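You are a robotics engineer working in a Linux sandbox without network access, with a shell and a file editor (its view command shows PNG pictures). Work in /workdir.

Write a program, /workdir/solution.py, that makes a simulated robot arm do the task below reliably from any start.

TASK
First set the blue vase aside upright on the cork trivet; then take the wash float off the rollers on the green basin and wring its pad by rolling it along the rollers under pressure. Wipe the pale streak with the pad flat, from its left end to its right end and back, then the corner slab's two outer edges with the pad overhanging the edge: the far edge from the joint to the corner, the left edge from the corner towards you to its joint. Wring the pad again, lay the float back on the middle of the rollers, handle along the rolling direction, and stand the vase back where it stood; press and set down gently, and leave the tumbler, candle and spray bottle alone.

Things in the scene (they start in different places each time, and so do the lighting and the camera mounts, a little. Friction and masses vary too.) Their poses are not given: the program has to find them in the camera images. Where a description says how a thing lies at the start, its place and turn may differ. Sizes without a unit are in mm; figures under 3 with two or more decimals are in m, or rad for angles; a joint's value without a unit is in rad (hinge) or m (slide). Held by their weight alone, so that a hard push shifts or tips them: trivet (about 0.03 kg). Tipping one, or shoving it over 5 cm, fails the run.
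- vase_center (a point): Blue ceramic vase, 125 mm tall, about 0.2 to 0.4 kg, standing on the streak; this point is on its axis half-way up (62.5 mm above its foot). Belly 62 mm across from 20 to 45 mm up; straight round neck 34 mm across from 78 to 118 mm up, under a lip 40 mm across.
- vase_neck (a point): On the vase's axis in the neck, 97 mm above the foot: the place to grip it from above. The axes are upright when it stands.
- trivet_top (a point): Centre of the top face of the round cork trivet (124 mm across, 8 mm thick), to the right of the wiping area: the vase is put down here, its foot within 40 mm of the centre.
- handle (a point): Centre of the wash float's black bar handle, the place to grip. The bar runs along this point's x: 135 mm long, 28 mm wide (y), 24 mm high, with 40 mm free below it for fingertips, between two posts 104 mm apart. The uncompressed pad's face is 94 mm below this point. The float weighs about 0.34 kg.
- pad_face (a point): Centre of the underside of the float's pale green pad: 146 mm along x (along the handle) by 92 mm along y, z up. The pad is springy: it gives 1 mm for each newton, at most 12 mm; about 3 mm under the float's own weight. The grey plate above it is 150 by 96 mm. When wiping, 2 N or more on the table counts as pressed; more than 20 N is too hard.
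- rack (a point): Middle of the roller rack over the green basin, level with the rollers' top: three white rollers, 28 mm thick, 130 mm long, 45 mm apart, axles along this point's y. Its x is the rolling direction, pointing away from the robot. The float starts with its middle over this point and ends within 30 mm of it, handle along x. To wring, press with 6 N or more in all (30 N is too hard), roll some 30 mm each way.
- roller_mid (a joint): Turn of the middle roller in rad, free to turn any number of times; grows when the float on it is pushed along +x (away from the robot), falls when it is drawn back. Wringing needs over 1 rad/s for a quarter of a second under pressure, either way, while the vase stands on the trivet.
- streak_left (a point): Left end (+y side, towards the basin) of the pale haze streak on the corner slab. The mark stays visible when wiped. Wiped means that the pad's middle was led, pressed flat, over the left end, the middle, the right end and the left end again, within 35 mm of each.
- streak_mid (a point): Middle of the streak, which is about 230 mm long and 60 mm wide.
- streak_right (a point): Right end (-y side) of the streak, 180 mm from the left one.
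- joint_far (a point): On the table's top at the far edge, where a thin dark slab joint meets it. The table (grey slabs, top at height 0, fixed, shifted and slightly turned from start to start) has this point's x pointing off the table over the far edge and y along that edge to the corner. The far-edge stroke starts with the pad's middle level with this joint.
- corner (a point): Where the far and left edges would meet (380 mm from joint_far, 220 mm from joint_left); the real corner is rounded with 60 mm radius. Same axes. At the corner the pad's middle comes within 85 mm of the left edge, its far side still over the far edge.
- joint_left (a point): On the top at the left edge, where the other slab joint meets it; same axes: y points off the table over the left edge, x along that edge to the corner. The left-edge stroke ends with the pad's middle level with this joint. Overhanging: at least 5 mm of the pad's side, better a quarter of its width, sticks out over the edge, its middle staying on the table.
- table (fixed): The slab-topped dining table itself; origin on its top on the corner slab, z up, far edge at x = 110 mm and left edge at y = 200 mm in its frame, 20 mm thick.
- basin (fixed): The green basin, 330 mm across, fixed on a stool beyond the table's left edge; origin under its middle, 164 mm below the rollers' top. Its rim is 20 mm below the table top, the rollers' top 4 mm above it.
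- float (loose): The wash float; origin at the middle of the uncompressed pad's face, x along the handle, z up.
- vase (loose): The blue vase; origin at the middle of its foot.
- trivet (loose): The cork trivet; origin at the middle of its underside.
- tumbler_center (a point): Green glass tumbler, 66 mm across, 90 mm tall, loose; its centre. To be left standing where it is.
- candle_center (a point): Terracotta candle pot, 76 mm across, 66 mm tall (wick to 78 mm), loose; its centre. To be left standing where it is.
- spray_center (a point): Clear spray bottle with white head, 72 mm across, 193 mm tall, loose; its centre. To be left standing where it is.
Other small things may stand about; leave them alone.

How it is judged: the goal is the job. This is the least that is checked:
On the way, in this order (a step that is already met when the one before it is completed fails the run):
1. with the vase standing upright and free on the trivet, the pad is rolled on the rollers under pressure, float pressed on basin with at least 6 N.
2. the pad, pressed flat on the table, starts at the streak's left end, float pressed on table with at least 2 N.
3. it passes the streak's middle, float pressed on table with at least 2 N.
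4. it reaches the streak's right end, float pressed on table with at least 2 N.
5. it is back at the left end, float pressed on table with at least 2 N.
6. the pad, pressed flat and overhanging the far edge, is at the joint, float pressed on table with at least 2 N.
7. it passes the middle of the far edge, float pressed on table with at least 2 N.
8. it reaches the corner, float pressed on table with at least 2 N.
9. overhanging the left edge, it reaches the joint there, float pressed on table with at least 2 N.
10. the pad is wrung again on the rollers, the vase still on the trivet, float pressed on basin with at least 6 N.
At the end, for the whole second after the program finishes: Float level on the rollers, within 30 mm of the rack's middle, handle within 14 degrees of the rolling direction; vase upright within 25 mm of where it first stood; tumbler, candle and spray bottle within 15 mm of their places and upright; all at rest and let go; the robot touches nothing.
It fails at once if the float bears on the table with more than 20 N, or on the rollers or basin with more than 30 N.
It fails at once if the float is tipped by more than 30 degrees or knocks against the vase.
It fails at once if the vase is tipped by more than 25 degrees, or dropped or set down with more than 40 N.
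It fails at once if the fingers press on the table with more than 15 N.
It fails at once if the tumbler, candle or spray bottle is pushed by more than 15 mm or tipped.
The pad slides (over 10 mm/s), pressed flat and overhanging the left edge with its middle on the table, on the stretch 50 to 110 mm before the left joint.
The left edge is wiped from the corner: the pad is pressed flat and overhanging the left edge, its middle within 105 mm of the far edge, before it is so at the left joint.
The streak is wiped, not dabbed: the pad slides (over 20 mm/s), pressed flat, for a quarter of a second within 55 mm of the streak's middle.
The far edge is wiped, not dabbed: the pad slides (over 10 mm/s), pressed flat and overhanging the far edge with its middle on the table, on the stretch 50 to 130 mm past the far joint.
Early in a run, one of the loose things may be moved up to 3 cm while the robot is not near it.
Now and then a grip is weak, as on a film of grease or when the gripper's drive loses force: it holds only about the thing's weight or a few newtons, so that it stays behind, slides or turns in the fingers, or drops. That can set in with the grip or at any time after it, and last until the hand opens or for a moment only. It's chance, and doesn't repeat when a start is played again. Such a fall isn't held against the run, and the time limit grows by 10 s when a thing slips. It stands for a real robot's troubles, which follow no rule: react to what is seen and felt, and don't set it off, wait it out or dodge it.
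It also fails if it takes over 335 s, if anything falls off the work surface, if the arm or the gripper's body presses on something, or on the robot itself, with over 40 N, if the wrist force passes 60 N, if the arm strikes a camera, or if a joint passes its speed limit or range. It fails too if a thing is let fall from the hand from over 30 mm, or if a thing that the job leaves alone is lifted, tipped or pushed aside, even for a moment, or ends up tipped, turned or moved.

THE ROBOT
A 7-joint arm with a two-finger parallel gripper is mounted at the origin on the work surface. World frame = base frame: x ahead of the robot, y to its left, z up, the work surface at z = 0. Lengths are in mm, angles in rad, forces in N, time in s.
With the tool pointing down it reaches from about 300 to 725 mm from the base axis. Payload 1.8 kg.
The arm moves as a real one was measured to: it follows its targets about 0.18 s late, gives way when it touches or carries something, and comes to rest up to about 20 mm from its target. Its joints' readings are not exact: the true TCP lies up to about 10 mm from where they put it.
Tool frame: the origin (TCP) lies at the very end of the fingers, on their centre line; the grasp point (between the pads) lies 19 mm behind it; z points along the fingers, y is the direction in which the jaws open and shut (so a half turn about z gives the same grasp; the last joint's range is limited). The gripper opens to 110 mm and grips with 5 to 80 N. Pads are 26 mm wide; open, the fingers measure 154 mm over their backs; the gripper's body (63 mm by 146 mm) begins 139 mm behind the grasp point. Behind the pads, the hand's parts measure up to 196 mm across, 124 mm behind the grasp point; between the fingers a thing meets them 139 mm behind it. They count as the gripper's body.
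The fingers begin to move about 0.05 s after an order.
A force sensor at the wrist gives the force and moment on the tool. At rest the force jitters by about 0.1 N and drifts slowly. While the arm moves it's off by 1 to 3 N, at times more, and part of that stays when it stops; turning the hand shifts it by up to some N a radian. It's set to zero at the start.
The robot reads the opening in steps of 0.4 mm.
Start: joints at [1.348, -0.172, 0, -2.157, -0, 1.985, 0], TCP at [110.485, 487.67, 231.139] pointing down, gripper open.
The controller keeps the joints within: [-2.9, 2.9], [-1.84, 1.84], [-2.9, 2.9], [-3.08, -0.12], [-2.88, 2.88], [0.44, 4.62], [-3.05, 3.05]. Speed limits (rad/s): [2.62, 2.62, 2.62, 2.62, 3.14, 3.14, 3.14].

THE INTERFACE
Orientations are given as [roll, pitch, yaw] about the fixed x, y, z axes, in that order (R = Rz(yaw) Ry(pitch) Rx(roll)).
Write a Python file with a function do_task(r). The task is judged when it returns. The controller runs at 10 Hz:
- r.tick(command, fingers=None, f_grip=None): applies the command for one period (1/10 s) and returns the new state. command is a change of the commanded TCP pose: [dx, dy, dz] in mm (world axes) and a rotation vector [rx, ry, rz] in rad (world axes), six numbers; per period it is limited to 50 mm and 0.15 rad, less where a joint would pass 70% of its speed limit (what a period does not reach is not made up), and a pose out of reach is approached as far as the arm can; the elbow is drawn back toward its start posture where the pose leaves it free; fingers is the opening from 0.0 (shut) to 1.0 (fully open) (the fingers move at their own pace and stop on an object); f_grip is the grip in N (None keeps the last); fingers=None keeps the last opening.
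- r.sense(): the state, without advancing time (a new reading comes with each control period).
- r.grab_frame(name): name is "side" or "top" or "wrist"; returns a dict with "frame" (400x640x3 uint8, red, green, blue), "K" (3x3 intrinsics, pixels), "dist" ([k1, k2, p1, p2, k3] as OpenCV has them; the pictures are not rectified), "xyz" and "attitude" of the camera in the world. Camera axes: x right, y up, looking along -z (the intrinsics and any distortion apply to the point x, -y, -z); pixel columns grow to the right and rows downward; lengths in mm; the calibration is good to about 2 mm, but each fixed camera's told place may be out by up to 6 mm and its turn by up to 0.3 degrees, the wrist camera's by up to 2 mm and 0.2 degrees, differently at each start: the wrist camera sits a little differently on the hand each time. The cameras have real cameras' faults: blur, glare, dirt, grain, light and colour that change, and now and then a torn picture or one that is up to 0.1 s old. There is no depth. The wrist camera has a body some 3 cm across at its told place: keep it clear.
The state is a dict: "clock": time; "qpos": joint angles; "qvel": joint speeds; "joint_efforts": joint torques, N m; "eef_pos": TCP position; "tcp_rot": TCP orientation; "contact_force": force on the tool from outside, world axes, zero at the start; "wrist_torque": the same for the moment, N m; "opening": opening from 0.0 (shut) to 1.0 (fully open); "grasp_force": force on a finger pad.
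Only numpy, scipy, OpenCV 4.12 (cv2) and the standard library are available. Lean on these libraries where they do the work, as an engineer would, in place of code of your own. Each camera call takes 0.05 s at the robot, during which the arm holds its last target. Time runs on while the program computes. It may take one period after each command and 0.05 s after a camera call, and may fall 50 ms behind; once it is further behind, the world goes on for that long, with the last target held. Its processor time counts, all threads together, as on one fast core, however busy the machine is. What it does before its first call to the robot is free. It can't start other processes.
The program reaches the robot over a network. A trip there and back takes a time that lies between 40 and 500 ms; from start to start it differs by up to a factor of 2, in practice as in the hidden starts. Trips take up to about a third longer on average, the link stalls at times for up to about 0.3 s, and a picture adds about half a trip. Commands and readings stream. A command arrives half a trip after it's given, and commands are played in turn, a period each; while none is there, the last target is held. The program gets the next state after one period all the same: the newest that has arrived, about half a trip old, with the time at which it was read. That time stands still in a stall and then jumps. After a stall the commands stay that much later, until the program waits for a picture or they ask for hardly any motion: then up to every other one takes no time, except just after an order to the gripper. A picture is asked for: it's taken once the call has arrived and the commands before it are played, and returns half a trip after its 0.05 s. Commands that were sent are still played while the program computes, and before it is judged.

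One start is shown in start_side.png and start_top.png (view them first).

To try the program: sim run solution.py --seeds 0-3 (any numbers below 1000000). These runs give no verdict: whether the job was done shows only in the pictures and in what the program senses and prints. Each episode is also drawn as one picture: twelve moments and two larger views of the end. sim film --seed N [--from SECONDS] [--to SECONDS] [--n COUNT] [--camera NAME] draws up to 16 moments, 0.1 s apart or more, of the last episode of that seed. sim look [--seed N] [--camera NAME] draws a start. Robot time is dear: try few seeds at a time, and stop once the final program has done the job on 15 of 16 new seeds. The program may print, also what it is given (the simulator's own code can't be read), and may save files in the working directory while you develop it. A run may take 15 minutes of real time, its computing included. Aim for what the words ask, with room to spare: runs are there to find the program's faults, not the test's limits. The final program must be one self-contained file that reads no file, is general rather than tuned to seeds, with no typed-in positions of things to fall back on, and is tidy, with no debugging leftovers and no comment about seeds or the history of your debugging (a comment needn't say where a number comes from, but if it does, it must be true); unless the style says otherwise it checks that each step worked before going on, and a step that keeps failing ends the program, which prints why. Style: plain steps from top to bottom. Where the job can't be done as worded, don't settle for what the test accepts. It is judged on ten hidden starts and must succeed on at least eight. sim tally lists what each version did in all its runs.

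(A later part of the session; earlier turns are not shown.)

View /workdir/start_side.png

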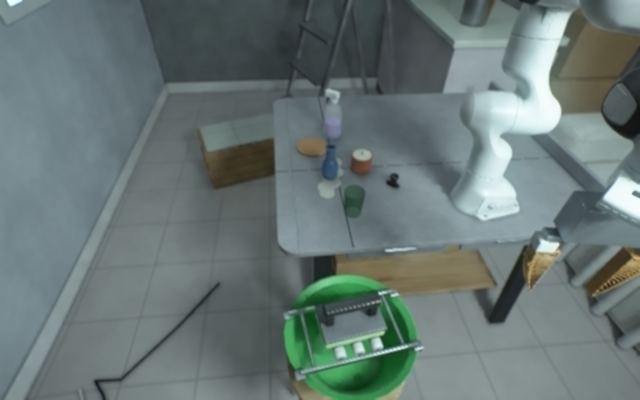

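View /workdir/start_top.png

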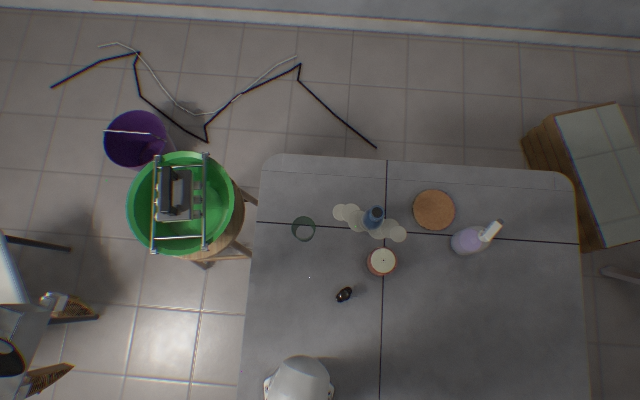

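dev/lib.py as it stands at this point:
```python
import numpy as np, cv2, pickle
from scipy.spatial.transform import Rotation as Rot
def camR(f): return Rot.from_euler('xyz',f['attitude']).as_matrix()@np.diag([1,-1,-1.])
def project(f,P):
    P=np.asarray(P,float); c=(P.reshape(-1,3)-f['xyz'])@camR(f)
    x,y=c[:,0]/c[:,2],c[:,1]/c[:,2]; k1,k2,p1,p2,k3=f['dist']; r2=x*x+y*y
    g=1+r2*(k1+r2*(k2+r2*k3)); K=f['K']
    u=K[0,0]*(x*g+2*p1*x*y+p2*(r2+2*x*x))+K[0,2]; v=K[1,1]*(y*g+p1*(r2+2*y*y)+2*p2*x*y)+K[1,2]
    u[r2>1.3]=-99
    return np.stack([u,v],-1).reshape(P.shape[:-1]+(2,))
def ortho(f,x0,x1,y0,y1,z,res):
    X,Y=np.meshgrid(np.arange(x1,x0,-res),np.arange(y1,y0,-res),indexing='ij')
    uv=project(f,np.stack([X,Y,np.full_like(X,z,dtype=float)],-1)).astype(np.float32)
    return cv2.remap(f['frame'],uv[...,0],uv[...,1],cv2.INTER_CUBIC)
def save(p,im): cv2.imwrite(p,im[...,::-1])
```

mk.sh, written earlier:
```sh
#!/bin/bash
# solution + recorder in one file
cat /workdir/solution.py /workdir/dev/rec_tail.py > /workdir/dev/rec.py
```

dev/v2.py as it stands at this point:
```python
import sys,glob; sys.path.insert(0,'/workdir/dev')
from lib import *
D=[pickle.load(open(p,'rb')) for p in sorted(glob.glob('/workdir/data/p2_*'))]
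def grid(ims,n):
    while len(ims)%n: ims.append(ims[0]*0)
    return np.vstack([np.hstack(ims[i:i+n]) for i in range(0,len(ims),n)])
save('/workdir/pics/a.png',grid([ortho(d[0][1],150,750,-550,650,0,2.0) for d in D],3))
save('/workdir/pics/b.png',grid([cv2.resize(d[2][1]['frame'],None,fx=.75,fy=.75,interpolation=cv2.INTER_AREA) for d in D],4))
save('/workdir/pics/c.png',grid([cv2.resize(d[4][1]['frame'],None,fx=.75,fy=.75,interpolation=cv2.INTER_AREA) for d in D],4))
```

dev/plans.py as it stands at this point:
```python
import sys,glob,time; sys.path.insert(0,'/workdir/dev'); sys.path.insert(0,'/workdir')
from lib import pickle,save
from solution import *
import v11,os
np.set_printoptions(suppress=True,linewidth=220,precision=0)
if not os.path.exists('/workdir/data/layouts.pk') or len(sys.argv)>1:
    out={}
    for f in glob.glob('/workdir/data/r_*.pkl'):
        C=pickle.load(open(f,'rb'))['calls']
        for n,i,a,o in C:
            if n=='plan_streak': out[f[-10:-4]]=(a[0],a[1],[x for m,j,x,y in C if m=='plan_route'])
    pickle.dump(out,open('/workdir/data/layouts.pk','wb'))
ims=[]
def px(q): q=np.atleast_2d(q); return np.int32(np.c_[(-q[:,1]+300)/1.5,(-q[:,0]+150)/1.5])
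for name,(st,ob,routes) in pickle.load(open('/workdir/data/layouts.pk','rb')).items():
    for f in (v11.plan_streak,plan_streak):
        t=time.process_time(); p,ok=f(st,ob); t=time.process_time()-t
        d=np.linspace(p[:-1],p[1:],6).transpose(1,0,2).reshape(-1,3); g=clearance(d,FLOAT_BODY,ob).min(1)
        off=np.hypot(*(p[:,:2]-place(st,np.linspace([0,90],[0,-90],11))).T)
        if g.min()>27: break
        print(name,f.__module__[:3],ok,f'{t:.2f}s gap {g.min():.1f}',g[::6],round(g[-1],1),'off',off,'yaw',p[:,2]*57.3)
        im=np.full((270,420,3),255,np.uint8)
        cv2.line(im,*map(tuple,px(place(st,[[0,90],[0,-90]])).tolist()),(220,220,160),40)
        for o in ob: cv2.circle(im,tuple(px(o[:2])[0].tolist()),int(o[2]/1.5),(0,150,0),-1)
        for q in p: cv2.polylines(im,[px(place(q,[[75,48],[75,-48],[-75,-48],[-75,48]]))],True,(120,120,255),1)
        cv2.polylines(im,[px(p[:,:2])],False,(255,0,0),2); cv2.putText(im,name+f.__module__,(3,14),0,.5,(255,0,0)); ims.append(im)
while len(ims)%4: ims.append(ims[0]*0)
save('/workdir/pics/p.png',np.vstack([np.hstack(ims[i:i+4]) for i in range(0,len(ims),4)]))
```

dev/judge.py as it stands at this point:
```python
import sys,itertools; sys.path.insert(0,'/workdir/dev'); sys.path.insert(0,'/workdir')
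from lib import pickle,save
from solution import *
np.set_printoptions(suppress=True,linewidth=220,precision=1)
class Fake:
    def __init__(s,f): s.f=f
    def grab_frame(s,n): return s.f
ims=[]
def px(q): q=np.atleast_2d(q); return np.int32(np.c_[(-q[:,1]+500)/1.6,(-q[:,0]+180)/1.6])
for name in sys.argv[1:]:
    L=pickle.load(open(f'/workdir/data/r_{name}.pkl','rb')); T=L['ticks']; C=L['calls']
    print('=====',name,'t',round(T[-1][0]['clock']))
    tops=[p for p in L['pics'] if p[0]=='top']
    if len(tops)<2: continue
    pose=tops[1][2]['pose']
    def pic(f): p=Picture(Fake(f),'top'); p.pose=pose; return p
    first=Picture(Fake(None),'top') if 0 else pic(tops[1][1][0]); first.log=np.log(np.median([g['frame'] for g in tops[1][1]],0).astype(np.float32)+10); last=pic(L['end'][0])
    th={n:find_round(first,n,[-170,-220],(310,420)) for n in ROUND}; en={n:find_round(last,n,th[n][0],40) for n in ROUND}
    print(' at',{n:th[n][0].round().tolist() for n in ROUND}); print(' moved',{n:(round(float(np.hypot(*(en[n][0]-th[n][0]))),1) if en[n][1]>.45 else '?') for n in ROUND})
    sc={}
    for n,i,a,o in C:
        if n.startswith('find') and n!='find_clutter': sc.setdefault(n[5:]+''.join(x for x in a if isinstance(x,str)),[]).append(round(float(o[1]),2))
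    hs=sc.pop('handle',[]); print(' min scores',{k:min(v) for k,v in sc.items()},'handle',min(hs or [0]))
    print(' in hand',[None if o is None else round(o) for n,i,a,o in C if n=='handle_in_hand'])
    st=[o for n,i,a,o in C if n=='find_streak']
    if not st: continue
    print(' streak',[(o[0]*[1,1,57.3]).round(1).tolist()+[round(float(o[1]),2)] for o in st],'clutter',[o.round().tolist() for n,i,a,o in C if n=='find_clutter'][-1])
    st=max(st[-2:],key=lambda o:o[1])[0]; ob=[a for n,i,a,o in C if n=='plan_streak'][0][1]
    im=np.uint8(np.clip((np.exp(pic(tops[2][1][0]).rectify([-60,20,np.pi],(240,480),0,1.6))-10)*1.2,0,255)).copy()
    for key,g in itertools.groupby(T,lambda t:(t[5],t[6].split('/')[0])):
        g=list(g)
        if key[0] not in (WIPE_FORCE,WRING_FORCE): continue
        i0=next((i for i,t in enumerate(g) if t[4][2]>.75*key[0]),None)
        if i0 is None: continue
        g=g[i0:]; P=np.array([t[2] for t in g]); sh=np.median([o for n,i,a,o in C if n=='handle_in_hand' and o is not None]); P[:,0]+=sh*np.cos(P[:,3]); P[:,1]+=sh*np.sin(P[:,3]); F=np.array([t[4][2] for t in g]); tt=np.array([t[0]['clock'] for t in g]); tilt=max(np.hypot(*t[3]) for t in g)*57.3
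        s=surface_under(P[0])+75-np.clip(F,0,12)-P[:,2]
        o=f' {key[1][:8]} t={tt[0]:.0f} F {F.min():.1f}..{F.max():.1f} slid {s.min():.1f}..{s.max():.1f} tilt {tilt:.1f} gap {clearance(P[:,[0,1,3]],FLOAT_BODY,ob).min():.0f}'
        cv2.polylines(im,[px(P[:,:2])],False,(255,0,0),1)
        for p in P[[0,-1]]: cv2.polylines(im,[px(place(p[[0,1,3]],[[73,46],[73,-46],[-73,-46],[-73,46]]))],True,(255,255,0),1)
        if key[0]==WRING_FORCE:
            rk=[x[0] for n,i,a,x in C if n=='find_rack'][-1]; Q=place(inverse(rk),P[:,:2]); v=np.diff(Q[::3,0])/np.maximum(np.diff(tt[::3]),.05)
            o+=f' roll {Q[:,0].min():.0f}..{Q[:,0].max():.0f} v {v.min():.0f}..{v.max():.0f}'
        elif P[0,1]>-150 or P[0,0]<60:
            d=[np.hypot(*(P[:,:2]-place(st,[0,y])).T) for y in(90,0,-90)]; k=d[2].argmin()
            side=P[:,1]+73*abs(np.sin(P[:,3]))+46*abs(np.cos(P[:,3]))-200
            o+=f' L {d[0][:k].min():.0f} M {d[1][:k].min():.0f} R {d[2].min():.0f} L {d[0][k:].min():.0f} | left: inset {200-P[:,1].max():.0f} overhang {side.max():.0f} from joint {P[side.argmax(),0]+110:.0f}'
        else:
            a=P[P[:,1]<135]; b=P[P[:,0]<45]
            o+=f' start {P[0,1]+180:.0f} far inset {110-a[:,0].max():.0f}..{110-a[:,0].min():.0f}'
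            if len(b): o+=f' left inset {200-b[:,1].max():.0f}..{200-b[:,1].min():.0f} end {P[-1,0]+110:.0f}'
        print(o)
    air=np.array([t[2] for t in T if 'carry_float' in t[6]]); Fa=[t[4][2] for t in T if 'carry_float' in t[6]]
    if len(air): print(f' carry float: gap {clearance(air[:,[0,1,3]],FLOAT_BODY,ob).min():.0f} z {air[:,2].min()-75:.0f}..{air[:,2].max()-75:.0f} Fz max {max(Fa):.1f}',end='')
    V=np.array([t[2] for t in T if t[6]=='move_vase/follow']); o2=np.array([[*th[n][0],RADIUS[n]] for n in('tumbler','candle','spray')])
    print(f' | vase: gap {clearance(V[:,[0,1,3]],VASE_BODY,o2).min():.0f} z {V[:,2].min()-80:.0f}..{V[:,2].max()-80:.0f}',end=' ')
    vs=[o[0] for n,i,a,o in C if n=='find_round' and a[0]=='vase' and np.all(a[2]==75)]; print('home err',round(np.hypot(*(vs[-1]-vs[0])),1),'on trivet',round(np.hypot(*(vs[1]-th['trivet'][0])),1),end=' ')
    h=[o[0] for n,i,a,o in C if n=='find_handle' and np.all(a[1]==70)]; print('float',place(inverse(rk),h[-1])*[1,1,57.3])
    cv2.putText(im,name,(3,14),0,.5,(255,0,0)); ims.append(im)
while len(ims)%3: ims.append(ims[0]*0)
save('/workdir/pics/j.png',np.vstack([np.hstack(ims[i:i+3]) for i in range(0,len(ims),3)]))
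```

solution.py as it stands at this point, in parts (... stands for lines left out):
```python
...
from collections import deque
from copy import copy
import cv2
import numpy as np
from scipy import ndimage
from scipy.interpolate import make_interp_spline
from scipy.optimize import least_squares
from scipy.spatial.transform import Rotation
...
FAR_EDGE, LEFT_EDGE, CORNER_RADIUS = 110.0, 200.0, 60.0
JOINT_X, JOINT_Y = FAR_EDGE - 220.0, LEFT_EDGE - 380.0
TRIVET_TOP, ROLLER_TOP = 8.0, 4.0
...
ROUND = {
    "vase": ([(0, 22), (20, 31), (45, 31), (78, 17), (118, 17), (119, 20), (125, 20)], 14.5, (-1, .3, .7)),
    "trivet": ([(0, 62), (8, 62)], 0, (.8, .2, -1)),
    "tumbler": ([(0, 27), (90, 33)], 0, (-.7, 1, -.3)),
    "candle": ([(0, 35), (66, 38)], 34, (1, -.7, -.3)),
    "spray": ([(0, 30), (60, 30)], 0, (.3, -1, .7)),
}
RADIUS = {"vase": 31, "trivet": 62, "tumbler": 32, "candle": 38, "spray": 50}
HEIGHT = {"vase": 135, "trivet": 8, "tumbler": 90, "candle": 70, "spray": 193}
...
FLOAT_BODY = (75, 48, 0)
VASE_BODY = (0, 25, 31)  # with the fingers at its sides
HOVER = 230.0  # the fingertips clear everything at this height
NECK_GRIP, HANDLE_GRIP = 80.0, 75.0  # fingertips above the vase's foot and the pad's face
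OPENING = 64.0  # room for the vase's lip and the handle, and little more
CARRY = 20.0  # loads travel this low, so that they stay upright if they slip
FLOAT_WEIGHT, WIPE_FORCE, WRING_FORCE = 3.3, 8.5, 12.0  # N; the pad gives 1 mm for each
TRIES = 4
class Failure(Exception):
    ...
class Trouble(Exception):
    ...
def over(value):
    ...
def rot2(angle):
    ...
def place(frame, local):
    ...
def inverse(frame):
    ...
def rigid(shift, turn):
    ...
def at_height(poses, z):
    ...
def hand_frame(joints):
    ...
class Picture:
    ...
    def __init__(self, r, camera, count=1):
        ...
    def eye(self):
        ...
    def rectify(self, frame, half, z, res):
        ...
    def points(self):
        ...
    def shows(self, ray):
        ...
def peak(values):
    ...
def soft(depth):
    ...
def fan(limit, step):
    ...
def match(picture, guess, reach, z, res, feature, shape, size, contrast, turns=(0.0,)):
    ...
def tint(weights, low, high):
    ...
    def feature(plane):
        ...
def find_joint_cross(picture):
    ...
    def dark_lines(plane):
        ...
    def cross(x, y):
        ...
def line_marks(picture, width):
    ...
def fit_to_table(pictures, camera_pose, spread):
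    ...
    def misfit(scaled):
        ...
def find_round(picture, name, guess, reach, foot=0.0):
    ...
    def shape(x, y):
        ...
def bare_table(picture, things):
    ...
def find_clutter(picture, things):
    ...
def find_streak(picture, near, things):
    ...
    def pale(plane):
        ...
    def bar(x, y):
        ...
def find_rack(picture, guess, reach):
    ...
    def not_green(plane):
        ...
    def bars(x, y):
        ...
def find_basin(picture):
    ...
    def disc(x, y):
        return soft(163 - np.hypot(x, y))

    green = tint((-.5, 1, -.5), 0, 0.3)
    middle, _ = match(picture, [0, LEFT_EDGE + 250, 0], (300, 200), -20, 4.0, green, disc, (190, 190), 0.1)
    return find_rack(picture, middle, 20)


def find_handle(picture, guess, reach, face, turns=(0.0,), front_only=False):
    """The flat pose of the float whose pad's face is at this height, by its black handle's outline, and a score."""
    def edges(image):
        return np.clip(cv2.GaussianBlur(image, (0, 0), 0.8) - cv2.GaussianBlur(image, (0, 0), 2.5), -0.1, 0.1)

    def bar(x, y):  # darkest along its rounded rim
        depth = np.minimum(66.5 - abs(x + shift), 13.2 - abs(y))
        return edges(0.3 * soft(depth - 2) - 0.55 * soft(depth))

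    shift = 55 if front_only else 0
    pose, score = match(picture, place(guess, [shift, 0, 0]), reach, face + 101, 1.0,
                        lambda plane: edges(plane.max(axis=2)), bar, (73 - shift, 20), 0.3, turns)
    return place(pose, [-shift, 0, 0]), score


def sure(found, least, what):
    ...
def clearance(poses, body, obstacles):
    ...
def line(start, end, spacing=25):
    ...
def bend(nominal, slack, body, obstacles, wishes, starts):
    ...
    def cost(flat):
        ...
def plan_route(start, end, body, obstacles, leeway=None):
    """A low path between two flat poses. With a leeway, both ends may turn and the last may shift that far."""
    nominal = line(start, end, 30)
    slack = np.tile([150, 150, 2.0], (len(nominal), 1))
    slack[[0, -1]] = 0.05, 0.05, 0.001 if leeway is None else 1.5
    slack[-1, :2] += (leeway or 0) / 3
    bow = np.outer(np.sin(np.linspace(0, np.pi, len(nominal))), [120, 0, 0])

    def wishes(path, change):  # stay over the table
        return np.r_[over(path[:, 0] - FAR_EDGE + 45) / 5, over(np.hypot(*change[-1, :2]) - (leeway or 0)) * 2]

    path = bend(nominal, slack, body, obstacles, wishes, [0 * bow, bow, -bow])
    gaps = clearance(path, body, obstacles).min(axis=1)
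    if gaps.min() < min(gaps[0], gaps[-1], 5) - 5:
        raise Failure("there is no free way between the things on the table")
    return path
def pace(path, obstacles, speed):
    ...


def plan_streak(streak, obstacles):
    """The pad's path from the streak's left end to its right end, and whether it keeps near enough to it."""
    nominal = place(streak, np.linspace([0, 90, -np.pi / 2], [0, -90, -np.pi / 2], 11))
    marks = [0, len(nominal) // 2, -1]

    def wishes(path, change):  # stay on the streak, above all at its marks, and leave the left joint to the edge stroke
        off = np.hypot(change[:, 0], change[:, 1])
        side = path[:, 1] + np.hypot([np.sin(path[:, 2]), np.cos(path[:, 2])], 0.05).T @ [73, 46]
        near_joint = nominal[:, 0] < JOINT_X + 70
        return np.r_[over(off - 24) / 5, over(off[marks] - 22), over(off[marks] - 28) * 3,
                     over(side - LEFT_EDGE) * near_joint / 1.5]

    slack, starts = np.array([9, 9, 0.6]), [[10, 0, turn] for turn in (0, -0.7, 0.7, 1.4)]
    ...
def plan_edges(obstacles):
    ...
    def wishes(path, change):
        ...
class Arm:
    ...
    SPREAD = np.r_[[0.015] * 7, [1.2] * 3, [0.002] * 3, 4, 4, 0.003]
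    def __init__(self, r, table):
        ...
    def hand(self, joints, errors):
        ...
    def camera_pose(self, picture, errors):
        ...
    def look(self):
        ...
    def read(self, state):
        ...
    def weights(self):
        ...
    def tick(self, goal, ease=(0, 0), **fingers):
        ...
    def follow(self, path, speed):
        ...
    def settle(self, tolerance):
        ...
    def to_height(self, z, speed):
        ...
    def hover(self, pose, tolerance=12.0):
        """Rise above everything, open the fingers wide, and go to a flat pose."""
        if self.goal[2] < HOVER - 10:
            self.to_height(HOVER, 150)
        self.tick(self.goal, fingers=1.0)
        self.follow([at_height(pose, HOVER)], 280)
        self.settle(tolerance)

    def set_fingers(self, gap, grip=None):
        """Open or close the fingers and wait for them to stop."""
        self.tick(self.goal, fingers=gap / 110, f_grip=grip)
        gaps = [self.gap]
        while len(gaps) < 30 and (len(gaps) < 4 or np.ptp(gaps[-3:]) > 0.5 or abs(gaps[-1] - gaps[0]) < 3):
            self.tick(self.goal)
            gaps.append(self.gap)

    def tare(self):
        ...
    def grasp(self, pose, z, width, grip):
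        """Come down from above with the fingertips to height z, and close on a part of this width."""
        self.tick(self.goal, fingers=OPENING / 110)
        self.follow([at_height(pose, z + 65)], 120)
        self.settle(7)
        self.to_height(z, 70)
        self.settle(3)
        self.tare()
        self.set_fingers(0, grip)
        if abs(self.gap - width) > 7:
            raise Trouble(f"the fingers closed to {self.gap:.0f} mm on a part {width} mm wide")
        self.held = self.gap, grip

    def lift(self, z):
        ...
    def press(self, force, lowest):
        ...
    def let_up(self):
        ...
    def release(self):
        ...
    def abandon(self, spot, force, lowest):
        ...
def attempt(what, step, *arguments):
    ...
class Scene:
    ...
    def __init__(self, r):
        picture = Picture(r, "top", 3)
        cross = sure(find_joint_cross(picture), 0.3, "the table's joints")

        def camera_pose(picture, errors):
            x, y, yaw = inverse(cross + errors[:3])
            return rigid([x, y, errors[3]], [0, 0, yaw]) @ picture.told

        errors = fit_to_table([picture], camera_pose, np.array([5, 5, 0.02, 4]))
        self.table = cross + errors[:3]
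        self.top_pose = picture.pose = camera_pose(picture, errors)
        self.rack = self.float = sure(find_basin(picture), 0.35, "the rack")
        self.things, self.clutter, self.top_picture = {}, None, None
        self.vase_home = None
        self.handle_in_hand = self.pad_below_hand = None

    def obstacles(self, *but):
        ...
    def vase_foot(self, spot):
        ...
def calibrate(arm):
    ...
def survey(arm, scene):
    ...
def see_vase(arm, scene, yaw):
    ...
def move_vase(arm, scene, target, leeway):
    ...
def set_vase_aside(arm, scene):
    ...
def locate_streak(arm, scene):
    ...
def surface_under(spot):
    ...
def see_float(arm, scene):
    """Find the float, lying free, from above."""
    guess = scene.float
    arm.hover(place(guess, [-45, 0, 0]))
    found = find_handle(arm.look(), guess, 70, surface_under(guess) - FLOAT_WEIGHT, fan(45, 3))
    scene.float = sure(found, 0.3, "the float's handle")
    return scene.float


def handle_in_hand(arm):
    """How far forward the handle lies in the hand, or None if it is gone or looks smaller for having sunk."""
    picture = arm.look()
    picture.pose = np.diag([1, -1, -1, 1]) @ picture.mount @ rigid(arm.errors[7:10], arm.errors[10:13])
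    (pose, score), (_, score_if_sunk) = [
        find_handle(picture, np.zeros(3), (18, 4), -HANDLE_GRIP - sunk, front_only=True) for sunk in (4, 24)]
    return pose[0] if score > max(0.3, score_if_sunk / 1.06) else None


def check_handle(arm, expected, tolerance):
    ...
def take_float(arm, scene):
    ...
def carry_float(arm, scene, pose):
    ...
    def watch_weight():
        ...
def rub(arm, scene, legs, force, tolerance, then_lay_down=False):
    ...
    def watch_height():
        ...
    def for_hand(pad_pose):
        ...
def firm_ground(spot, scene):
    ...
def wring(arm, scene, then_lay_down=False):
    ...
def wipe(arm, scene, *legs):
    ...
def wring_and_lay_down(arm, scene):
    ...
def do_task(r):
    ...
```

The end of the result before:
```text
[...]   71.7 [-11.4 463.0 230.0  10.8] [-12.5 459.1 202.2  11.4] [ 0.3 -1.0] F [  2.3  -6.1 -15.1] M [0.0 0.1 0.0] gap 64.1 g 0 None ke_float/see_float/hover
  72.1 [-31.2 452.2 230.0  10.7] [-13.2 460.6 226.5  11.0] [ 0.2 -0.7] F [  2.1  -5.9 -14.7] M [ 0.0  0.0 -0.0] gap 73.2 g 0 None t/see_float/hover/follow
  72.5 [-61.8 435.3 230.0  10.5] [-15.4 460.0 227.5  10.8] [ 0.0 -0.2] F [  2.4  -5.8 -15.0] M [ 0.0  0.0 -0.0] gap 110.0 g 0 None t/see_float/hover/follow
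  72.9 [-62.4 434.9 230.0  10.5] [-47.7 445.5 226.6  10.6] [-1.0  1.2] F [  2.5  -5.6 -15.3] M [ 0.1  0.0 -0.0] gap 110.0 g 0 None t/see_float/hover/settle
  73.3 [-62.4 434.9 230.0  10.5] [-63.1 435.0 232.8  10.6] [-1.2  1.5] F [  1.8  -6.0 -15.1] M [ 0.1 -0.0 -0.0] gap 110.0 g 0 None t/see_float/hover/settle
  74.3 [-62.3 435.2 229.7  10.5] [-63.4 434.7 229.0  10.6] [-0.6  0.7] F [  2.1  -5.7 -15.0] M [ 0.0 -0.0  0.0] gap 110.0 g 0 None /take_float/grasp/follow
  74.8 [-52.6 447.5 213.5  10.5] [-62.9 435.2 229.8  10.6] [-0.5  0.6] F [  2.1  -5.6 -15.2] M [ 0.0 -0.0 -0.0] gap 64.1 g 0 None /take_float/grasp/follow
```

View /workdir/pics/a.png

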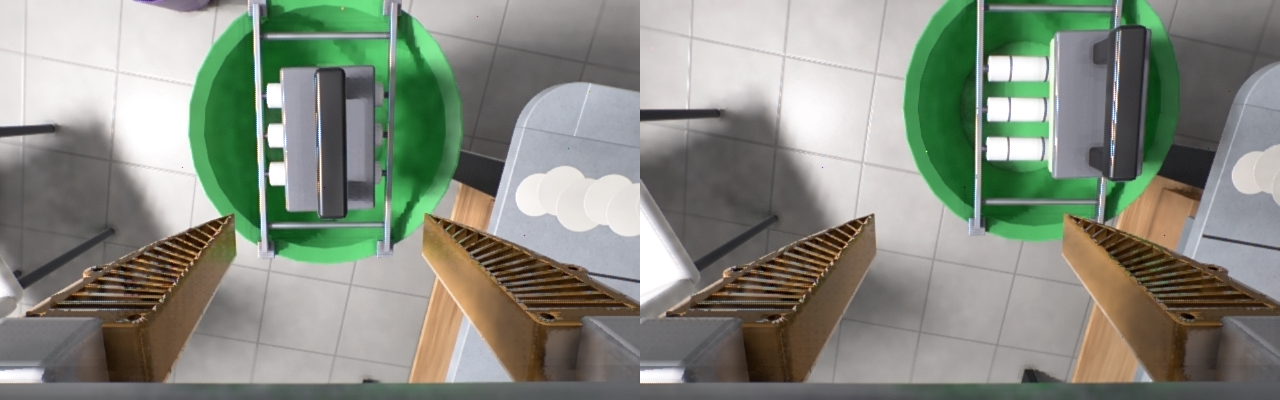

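```bash
cd /workdir && cat > dev/hset.py <<'E'
import sys,glob; sys.path.insert(0,'/workdir/dev'); sys.path.insert(0,'/workdir')
from lib import pickle,save
from solution import *
S=[];H=[]
for f in sorted(glob.glob('/workdir/data/r_*.pkl')):
    L=pickle.load(open(f,'rb'))
    for c,g,p,i,n in L['pics']:
        calls=[(a,o) for m,j,a,o in L['calls'] if m=='find_handle' and j==i]
        if 'see_float' in n and calls: S.append((f[-10:-4],g[-1],p['pose'],calls[0][0],calls[0][1]))
        if 'handle_in_hand' in n and calls: H.append((f[-10:-4],g[-1],p['pose'],calls[0][0],calls[0][1]))
pickle.dump((S,H),open('/workdir/data/handles.pk','wb')); print(len(S),len(H))
E
python3 dev/hset.py; cat > dev/hlib.py <<'E'
import sys; sys.path.insert(0,'/workdir/dev'); sys.path.insert(0,'/workdir')
from lib import pickle,save
from solution import *
np.set_printoptions(suppress=True,linewidth=220,precision=2)
S,H=pickle.load(open('/workdir/data/handles.pk','rb'))
class Fake:
    def __init__(s,f): s.f=f
    def grab_frame(s,n): return s.f
def pic(f,pose): p=Picture(Fake(f),'wrist'); p.pose=pose; return p
def sheet(ims,n,path):
    while len(ims)%n: ims.append(ims[0]*0)
    save(path,np.vstack([np.hstack(ims[i:i+n]) for i in range(0,len(ims),n)]))
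def tile(p,pose,z,text):
    im=np.uint8(np.clip((np.exp(p.rectify([pose[0],pose[1],pose[2]+np.pi],(95,65),z,1.0))-10)*1.3,0,255)).copy()
    for x in(-67,67):
        for y in(-14,14): cv2.circle(im,(65+y,95+x),1,(255,0,0),-1)
    cv2.putText(im,text,(2,10),0,.36,(255,255,0)); return im
if __name__=='__main__':
    sheet([tile(pic(f,pose),o[0],a[2]+101,f'{k} {n} {o[1]:.2f}') for k,(n,f,pose,a,o) in enumerate(S)],13,'/workdir/pics/a.png')
E
python3 dev/hlib.py
```

View /workdir/pics/a.png

```text
55 194
```

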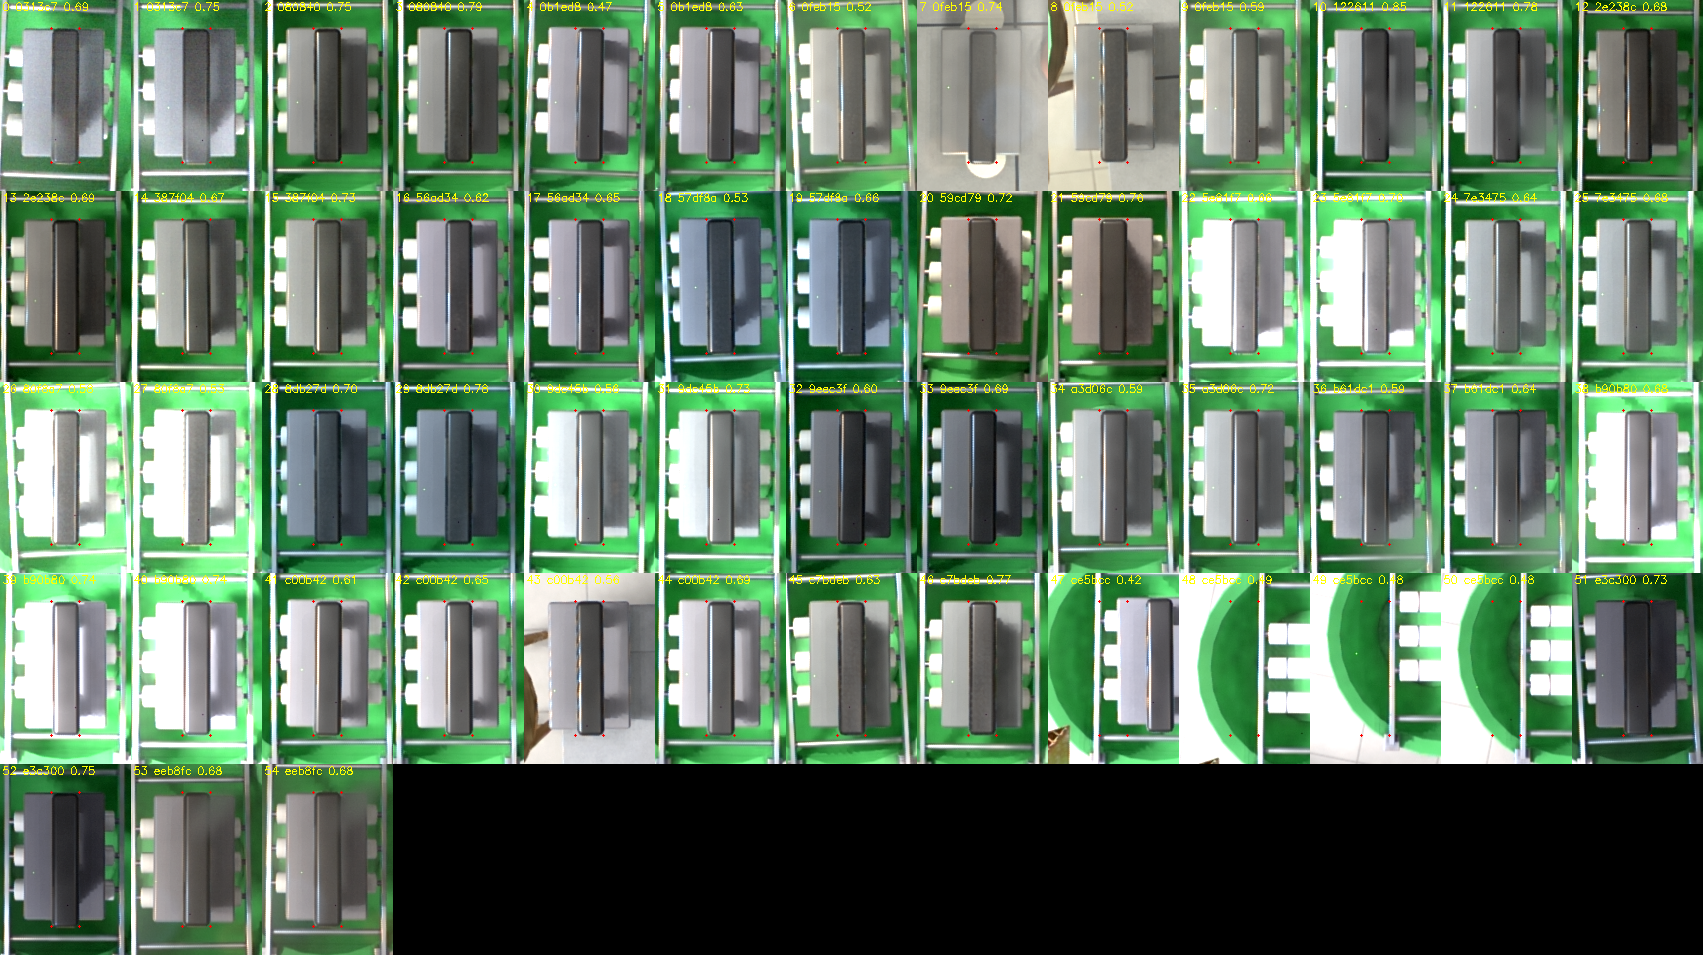

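```bash
cd /workdir && cat > dev/htest.py <<'E'
from hlib import *
def edges(image): return np.clip(cv2.GaussianBlur(image,(0,0),.8)-cv2.GaussianBlur(image,(0,0),2.5),-.1,.1)
def bar(x,y):
    depth=np.minimum(66.5-abs(x),13.2-abs(y)); return edges(.3*soft(depth-2)-.55*soft(depth))
def op(g,k): return cv2.morphologyEx(g,cv2.MORPH_OPEN,np.ones((k,k)))
def green(p): return np.clip(p[...,1]-np.maximum(p[...,0],p[...,2])-.1,0,.3)
F={'old':lambda p:edges(p.max(2)),
   'open5':lambda p:edges(op(p.max(2),5)),
   'open7':lambda p:edges(op(p.max(2),7)),
   'open9':lambda p:edges(op(p.max(2),9)),
   'open7+g':lambda p:edges(op(p.max(2),7)+2*green(p)),
   'open7+g1':lambda p:edges(op(p.max(2),7)+1*green(p)),
   'open7mask':lambda p:edges(op(p.max(2),7))*(1-cv2.erode(green(p),np.ones((3,3)))/.3),
   }
x,y=np.mgrid[-73:74,-20:21]; T=cv2.GaussianBlur(bar(x*1.,y*1.).astype(np.float32),(0,0),.8)
for name,f in F.items():
    R=[]
    for k,(n,fr,pose,a,o) in enumerate(S):
        if k in(48,49,50): continue
        truth=o[0] if k!=47 else np.array([-2,421.,.18])
        pl=f(pic(fr,pose).rectify(truth,(143,110),a[2]+101,1.)).astype(np.float32)
        gain=cv2.matchTemplate(pl,T,cv2.TM_CCOEFF)/(T.var()*T.size); s=cv2.matchTemplate(pl,T,cv2.TM_CCOEFF_NORMED)*np.clip(gain/.3,0,1)
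        near=s[58:83,82:99].copy(); i,j=np.unravel_index(near.argmax(),near.shape); far=s.copy(); far[:,82:99]=0
        along=s[:,82:99].copy(); along[62:79]=0
        R.append((near.max(),far.max(),near.max()-far.max(),i-12,j-8,near.max()-along.max()))
    R=np.array(R); print(name,'right min/med',R[:,0].min().round(2),np.median(R[:,0]).round(2),'wrong max',R[:,1].max().round(2),'margin',np.sort(R[:,2])[:5],'along',np.sort(R[:,5])[:3],'shift',R[:,3:5].mean(0),abs(np.delete(R,47,0)[:,3:5]).max(0),R[47])
E
cd dev; python3 htest.py
```

```text
old right min/med 0.48 0.73 wrong max 0.56 margin [-0.01  0.05  0.14  0.14  0.14] along [0.03 0.05 0.05] shift [ 0.04 -0.06] [0. 0.] [ 0.48  0.49 -0.01  2.   -3.    0.07]
open5 right min/med 0.58 0.8 wrong max 0.56 margin [0.09 0.1  0.22 0.24 0.24] along [0.04 0.04 0.04] shift [ 0.04 -0.08] [0. 1.] [ 0.58  0.49  0.09  2.   -3.    0.1 ]
open7 right min/med 0.59 0.81 wrong max 0.56 margin [0.16 0.2  0.25 0.27 0.28] along [0.03 0.04 0.04] shift [ 0.08 -0.1 ] [1. 1.] [ 0.59  0.39  0.2   2.   -3.    0.11]
open9 right min/med 0.61 0.8 wrong max 0.57 margin [0.15 0.26 0.26 0.26 0.28] along [0.03 0.04 0.06] shift [ 0.04 -0.08] [1. 1.] [ 0.61  0.34  0.26  2.   -3.    0.11]
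open7+g right min/med 0.6 0.8 wrong max 0.55 margin [0.14 0.22 0.23 0.23 0.24] along [0.04 0.05 0.06] shift [ 0.23 -0.08] [3. 1.] [ 0.6   0.38  0.22  2.   -3.    0.13]
open7+g1 right min/med 0.61 0.82 wrong max 0.58 margin [0.15 0.23 0.23 0.24 0.25] along [0.03 0.06 0.07] shift [ 0.1  -0.08] [2. 1.] [ 0.61  0.37  0.23  2.   -3.    0.12]
open7mask right min/med 0.59 0.81 wrong max 0.56 margin [0.16 0.25 0.25 0.27 0.27] along [0.03 0.04 0.06] shift [ 0.  -0.1] [1. 1.] [ 0.59  0.34  0.25  2.   -3.    0.1 ]
```

```bash
cd /workdir && cp solution.py dev/v12.py && python3 - <<'E'
s=open('solution.py').read()
s=s.replace('''    def bar(x, y):  # darkest along its rounded rim''','''    def without_glints(plane):
        return edges(cv2.morphologyEx(plane.max(axis=2), cv2.MORPH_OPEN, np.ones((9, 9))))

    def bar(x, y):  # darkest along its rounded rim''')
s=s.replace("lambda plane: edges(plane.max(axis=2)), bar,","without_glints, bar,")
s=s.replace('''def find_handle(''','''def find_plate(picture, guess, reach):
    """The flat pose of the float on the rollers, roughly, by how its plate hides the green basin, and a score."""
    def plate(x, y):
        return soft(np.minimum(75 - abs(x), 48 - abs(y)))

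    def not_green(plane):
        return -np.clip(plane @ np.float32((-.5, 1, -.5)), 0.08, 0.2)

    return match(picture, guess, reach, ROLLER_TOP + 18, 2.0, not_green, plate, (95, 68), 0.06, fan(45, 5))


def find_handle(''')
open('solution.py','w').write(s)
E
cat > dev/htest2.py <<'E'
from hlib import *
import v12
R=[]
for k,(n,fr,pose,a,o) in enumerate(S):
    p=pic(fr,pose)
    if a[0][1]<250: print('table',k,find_handle(p,a[0],70,a[2],fan(45,3)),o); continue
    c,sc=find_plate(p,a[0],70); h,sh=find_handle(p,c,14,a[2],fan(15,3))
    R.append([k,sc,sh,*place(inverse(h),c)*[1,1,57.3],*place(inverse(h),o[0])*[1,1,57.3]])
R=np.array(R); good=R[(R[:,0]<47)|(R[:,0]>50)]; print(good.min(0)); print(good.max(0)); print(R[(R[:,0]>=47)&(R[:,0]<=50)])
Q=[]
for n,fr,pose,a,o in H:
    p=pic(fr,pose); row=[]
    for f in (v12.find_handle,find_handle):
        (q,s),(_,s2)=[f(p,np.zeros(3),(18,4),-75-k,front_only=True) for k in(4,24)]; row+=[q[0],s,s2/s]
    Q.append(row)
Q=np.array(Q); print('in hand: old score',np.sort(Q[:,1])[:8],'ratio',np.sort(Q[:,2])[-8:]); print('new',np.sort(Q[:,4])[:8],np.sort(Q[:,5])[-8:],np.sort(abs(Q[:,0]-Q[:,3]))[-8:])
print([(H[i][0],Q[i]) for i in np.argsort(Q[:,4])[:8]])
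E
cd dev; python3 htest2.py
```

```text
table 7 (array([-64.82, -99.86,  -1.58]), np.float32(0.78423226)) (array([ -64.84, -100.53,   -1.58]), np.float32(0.7355268))
table 8 (array([-112.82,  183.51,   -0.08]), np.float32(0.6769034)) (array([-112.82,  183.89,   -0.08]), np.float32(0.52079225))
table 43 (array([ 34.83, 166.62,  -0.01]), np.float32(0.70272976)) (array([ 34.82, 167.13,  -0.01]), np.float32(0.5621618))
[ 0.    0.7   0.64 -5.82 -2.76 -0.74 -7.44 -0.1  -0.72]
[54.    0.83  0.86  0.46  3.2   0.62  0.56  0.56  0.96]
[[  47.      0.75    0.63    0.82    1.91   -0.41   -3.     46.2    -0.12]
 [  48.      0.77    0.71   -1.13    2.22   -3.03    2.71  129.19   -1.53]
 [  49.      0.24    0.05  -12.5   -13.29   -6.31 -105.54   57.69   34.79]
 [  50.      0.19    0.27   -7.46  -10.64    0.17  -26.54   55.45    0.08]]
in hand: old score [0.   0.   0.   0.   0.01 0.01 0.01 0.01] ratio [ 1.99  2.21  4.32  5.42  6.44  8.07 14.7  43.79]
new [0.   0.   0.   0.   0.   0.   0.   0.01] [ 1.31  1.53  1.53  1.59 15.4  20.77 49.87 73.74] [ 5.64 10.02 12.24 13.06 15.95 21.26 26.05 29.1 ]
[('7e3475', array([-18.  ,   0.  ,   1.71,  -4.94,   0.  ,   0.12])), ('80f8a7', array([ 7.98,  0.01, 14.7 , 18.  ,  0.  , 73.74])), ('7e3475', array([ 18.  ,   0.02,   6.44, -11.1 ,   0.  ,  49.87])), ('7e3475', array([18.  ,  0.02,  0.01, -8.05,  0.  ,  0.03])), ('80f8a7', array([14.66,  0.01,  8.07, 12.61,  0.  , 20.77])), ('80f8a7', array([15.48,  0.  ,  0.57,  3.24,  0.  ,  1.59])), ('80f8a7', array([-15.44,   0.01,   0.24,  -9.8 ,   0.  ,   0.5 ])), ('7e3475', array([13.78,  0.  ,  2.21, 11.7 ,  0.01,  0.75]))]
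```

```bash
cd /workdir/dev && python3 - <<'E'
s=open('htest2.py').read()
s=s.replace("Q=[]","print(good[np.argsort(good[:,3])[:5]],good[:,3:5].mean(0)); H=[h for h in H if h[0] not in ('7e3475','80f8a7')]\nQ=[]")
open('htest2.py','w').write(s)
E
python3 htest2.py | tail -10
```

```text
 [  49.      0.24    0.05  -12.5   -13.29   -6.31 -105.54   57.69   34.79]
 [  50.      0.19    0.27   -7.46  -10.64    0.17  -26.54   55.45    0.08]]
[[20.    0.76  0.75 -5.82  0.27  0.14 -7.44  0.01 -0.41]
 [53.    0.76  0.8  -4.89  1.37  0.23  0.06  0.35  0.18]
 [54.    0.7   0.78 -3.27  0.66 -0.29  0.12  0.38  0.12]
 [39.    0.73  0.82 -3.26 -0.88 -0.24  0.26  0.39 -0.01]
 [51.    0.73  0.72 -2.77 -0.35  0.62 -0.71  0.14 -0.72]] [-1.56  0.  ]
in hand: old score [0.31 0.31 0.54 0.55 0.55 0.56 0.56 0.58] ratio [0.96 0.99 0.99 1.01 1.01 1.05 1.13 1.17]
new [0.36 0.37 0.6  0.6  0.6  0.62 0.63 0.65] [0.99 0.99 1.03 1.03 1.06 1.07 1.11 1.18] [0.5  0.5  0.51 0.53 0.53 1.05 1.07 1.89]
[('0feb15', array([15.61,  0.31,  1.17, 15.26,  0.36,  1.11])), ('0feb15', array([15.53,  0.31,  1.13, 15.29,  0.37,  1.06])), ('59cd79', array([1.81, 0.73, 0.58, 1.82, 0.6 , 0.62])), ('59cd79', array([1.78, 0.73, 0.57, 0.71, 0.6 , 0.59])), ('122611', array([-2.19,  0.6 ,  0.79, -2.31,  0.6 ,  0.81])), ('59cd79', array([1.87, 0.71, 0.64, 2.92, 0.62, 0.51])), ('122611', array([-2.18,  0.62,  0.76, -2.22,  0.63,  0.77])), ('59cd79', array([2.4 , 0.74, 0.79, 0.51, 0.65, 0.7 ]))]
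```

```bash
cd /workdir && sed -i 's/cv2.MORPH_OPEN, np.ones((9, 9))/cv2.MORPH_OPEN, np.ones((1, 9))/' solution.py && cd dev && python3 htest2.py | cut -c1-600
```

```text
table 7 (array([-64.82, -99.79,  -1.58]), np.float32(0.7420674)) (array([ -64.84, -100.53,   -1.58]), np.float32(0.7355268))
table 8 (array([-112.85,  183.57,   -0.08]), np.float32(0.6373431)) (array([-112.82,  183.89,   -0.08]), np.float32(0.52079225))
table 43 (array([ 34.83, 166.67,  -0.01]), np.float32(0.6576371)) (array([ 34.82, 167.13,  -0.01]), np.float32(0.5621618))
[ 0.    0.7   0.6  -4.98 -2.76 -0.72 -0.15 -0.1  -0.72]
[54.    0.83  0.85  1.61  3.21  0.62  0.11  0.55  0.97]
[[  47.      0.75    0.57    0.72    1.9    -0.44   -3.09   46.19   -0.15]
 [  48.      0.77    0.7    -1.05    2.21   -3.04    2.82  129.17   -1.54]
 [  49.      0.24    0.03  -10.27  -12.32    0.34 -110.9    47.41   41.44]
 [  50.      0.19    0.25   14.02  -10.5     0.11   -4.99   55.61    0.02]]
[[53.    0.76  0.79 -4.98  1.39  0.22 -0.02  0.37  0.18]
 [54.    0.7   0.7  -3.53  0.67 -0.3  -0.14  0.39  0.1 ]
 [39.    0.73  0.77 -3.5  -0.89 -0.28  0.02  0.38 -0.04]
 [19.    0.8   0.78 -2.96  1.17  0.15  0.03  0.23  0.14]
 [38.    0.76  0.8  -2.79 -2.37 -0.05 -0.01  0.32  0.2 ]] [-1.44  0.01]
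in hand: old score [0.31 0.31 0.54 0.55 0.55 0.56 0.56 0.58] ratio [0.96 0.99 0.99 1.01 1.01 1.05 1.13 1.17]
new [0.31 0.31 0.61 0.63 0.64 0.65 0.67 0.68] [0.99 1.01 1.01 1.03 1.1  1.12 1.15 1.19] [0.13 0.13 0.14 0.14 0.14 0.14 0.15 0.18]
[('0feb15', array([15.61,  0.31,  1.17, 15.5 ,  0.31,  1.15])), ('0feb15', array([15.53,  0.31,  1.13, 15.42,  0.31,  1.12])), ('122611', array([-2.19,  0.6 ,  0.79, -2.22,  0.61,  0.82])), ('122611', array([-2.18,  0.62,  0.76, -2.19,  0.63,  0.77])), ('c7bdeb', array([-1.67,  0.63,  1.05, -1.63,  0.64,  1.19])), ('0b1ed8', array([-1.25,  0.61,  0.8 , -1.31,  0.65,  1.03])), ('0313c7', array([-0.67,  0.7 ,  0.9 , -0.72,  0.67,  0.92])), ('0b1ed8', array([-2.25,  0.54,  0.81, -2.39,  0.68,  0.93]))]
```

```bash
cd /workdir && python3 - <<'E'
s=open('solution.py').read()
s=s.replace('''    def without_glints(plane):
        return edges(cv2.morphologyEx(plane.max(axis=2), cv2.MORPH_OPEN, np.ones((1, 9))))
''','''    def outline(plane):  # seen from afar, a glint along the handle would hide its rim
        light = plane.max(axis=2)
        return edges(light if front_only else cv2.morphologyEx(light, cv2.MORPH_OPEN, np.ones((1, 9))))
''')
s=s.replace('''    pose, score = match(picture, place(guess, [shift, 0, 0]), reach, face + 101, 1.0,
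                        without_glints, bar, (73 - shift, 20), 0.3, turns)
''','''    pose, score = match(picture, place(guess, [shift, 0, 0]), reach, face + 101, 1.0,
                        outline, bar, (73 - shift, 20), 0.3, turns)
''')
s=s.replace('''    guess = scene.float
    arm.hover(place(guess, [-45, 0, 0]))
    found = find_handle(arm.look(), guess, 70, surface_under(guess) - FLOAT_WEIGHT, fan(45, 3))
    scene.float = sure(found, 0.3, "the float's handle")
''','''    guess, reach, turns = scene.float, 70, fan(45, 3)
    surface = surface_under(guess)
    arm.hover(place(guess, [-45, 0, 0]))
    picture = arm.look()
    if surface == ROLLER_TOP:  # a strip of basin between shiny rails can pass for the handle
        guess, reach, turns = sure(find_plate(picture, guess, 90), 0.45, "the float on the rollers"), 12, fan(9, 3)
    scene.float = sure(find_handle(picture, guess, reach, surface - FLOAT_WEIGHT, turns), 0.35, "the float's handle")
''')
s=s.replace("score > max(0.3, score_if_sunk / 1.06)","score > max(0.35, score_if_sunk / 1.15)")
s=s.replace('''        self.tick(self.goal, fingers=OPENING / 110)
        self.follow([at_height(pose, z + 65)], 120)
        self.settle(7)
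        self.to_height(z, 70)
        self.settle(3)
        self.tare()
''','''        def watch_fingertips():
            if self.force[2] > 5:
                raise Trouble("a finger came down on something")

        self.tick(self.goal, fingers=OPENING / 110)
        self.follow([at_height(pose, z + 65)], 120)
        self.settle(7)
        self.tare()
        self.watch = watch_fingertips
        self.to_height(z, 70)
        self.settle(3)
        self.watch = None
        self.tare()
''')
open('solution.py','w').write(s)
E
awk 'length>120' solution.py; python3 - <<'E'
import sys,glob,itertools; sys.path.insert(0,'/workdir/dev'); sys.path.insert(0,'/workdir')
from lib import pickle
from solution import *
out=[]
for f in glob.glob('data/r_*.pkl'):
    T=pickle.load(open(f,'rb'))['ticks']
    for i in range(1,len(T)):
        if T[i][6].endswith('grasp/to_height/follow') and not T[i-1][6].endswith('grasp/to_height/follow'):
            j=i
            while 'set_fingers' not in T[j][6] and j<len(T)-1: j+=1
            out.append(round(float(max(t[4][2] for t in T[i:j])-T[i-1][4][2]),1))
print(len(out),sorted(out)[-10:])
E
```

```text
80 [0.6, 0.7, 0.7, 0.7, 0.7, 0.7, 0.8, 0.8, 1.0, 15.0]
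```

```bash
cd /workdir && python3 - <<'E'
s=open('solution.py').read()
s=s.replace('''    def wishes(path, change):  # stay on the streak, above all at its marks, and leave the left joint to the edge stroke
''','''    def wishes(path, change):
        """Stay on the streak, above all at its marks, and on the table; leave the left joint to the edge stroke."""
''')
s=s.replace('''                     over(side - LEFT_EDGE) * near_joint / 1.5]''','''                     over(path[:, :2] + 15 - [FAR_EDGE, LEFT_EDGE]).ravel() / 3,
                     over(side - LEFT_EDGE) * near_joint / 1.5]''')
open('solution.py','w').write(s)
j=open('dev/judge.py').read()
j=j.replace("if t[6]=='move_vase/follow']","if t[6].endswith('move_vase/follow')]")
j=j.replace("np.all(a[1]==70)]; print('float',place(inverse(rk),h[-1])*[1,1,57.3])","np.all(a[1]==12)]; rk=[x[0] for n,i,a,x in C if n=='find_rack'][-1]; print('float',place(inverse(rk),h[-1])*[1,1,57.3] if h else None)")
open('dev/judge.py','w').write(j)
E
awk 'length>120' solution.py; dev/mk.sh; sim run dev/rec.py --seeds 111,110 | tee dev/r.log | grep -v "peaks\|drawn\|printed"; python3 dev/judge.py $(grep saved dev/r.log | awk '{print $2}'); sim tally | tail -2
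```

```text
seed 111: ran (186.66 s, 3.84 s of it while the program computed)
    Done.
    saved ce5bcc
seed 110: ran (197.05 s, 3.16 s of it while the program computed)
    Done.
    saved a3d06c
2 run
===== ce5bcc t 184
 at {'vase': [-22.0, 88.0], 'trivet': [-112.0, -329.0], 'tumbler': [-120.0, -74.0], 'candle': [-179.0, 20.0], 'spray': [43.0, -348.0]}
 moved {'vase': '?', 'trivet': 0.0, 'tumbler': 0.1, 'candle': 0.1, 'spray': 0.8}
 min scores {'joint_cross': 0.67, 'rack': 0.81, 'basin': 0.81, 'roundvase': 0.73, 'roundtrivet': 0.59, 'roundtumbler': 0.82, 'roundcandle': 0.84, 'roundspray': 0.92, 'streak': 0.88, 'plate': 0.75} handle 0.35
 in hand [-1, -1, -1, -2, -2, -1, -1, -1]
 streak [[-18.4, 74.9, 3.1, 0.88], [-18.6, 76.9, 3.2, 0.88]] clutter [[-272.0, -82.0, 18.0]]
 wring t=69 F 9.2..13.1 slid -3.5..-1.9 tilt 1.6 gap 308 roll -36..34 v -56..51
 wipe t=89 F 6.5..9.7 slid -3.0..-1.8 tilt 0.8 gap 28 L 2 M 8 R 2 L 0 | left: inset 34 overhang 42 from joint 87
 wipe t=113 F 6.8..10.0 slid -3.7..-1.8 tilt 1.2 gap 43 start 0 far inset 14..29 left inset 18..25 end -0
 wring_an t=139 F 9.3..12.8 slid -3.2..-1.8 tilt 1.6 gap 309 roll -34..34 v -56..42
 carry float: gap 46 z 14..26 Fz max 0.8 | vase: gap 26 z 19..26 home err 1.2 on trivet 6.1 float [ 3.3  1.6 -0.2]
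===== a3d06c t 194
 at {'vase': [12.0, 141.0], 'trivet': [5.0, -473.0], 'tumbler': [-139.0, 75.0], 'candle': [-193.0, -133.0], 'spray': [-102.0, -248.0]}
 moved {'vase': 4.1, 'trivet': 0.1, 'tumbler': 0.1, 'candle': 0.5, 'spray': 3.3}
 min scores {'joint_cross': 0.73, 'rack': 0.73, 'basin': 0.73, 'roundvase': 0.72, 'roundtrivet': 0.58, 'roundtumbler': 0.91, 'roundcandle': 0.88, 'roundspray': 0.74, 'streak': 0.77, 'plate': 0.75} handle 0.49
 in hand [0, 0, 0, 0, 0, 0, 0, 0]
 streak [[23.8, 116.2, 25.6, 0.77], [23.0, 118.3, 24.3, 0.78]] clutter [[-293.0, -103.0, 12.0]]
 wring t=74 F 9.1..12.7 slid -1.5..0.5 tilt 1.4 gap 262 roll -34..34 v -55..39
 wipe t=93 F 6.8..9.2 slid -1.9..-0.0 tilt 1.3 gap 77 L 12 M 5 R 0 L 12 | left: inset 11 overhang 74 from joint 96
 wipe t=118 F 6.5..10.8 slid -1.7..0.3 tilt 1.3 gap 23 start -1 far inset 13..31 left inset 20..25 end 1
 wring_an t=143 F 9.2..13.7 slid -1.2..0.7 tilt 1.3 gap 259 roll -34..32 v -53..42
 carry float: gap 27 z 13..26 Fz max 0.6 | vase: gap 48 z 22..27 home err 2.8 on trivet 4.6 float [ 1.2 -0.6 -0.2]
version 13, dev/rec.py: 2 runs, on seeds 110-111; peak wrist force 12 N, highest fall 1 mm, largest shift of a thing to be left alone 3 mm
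The program as it stands hasn't run.
```

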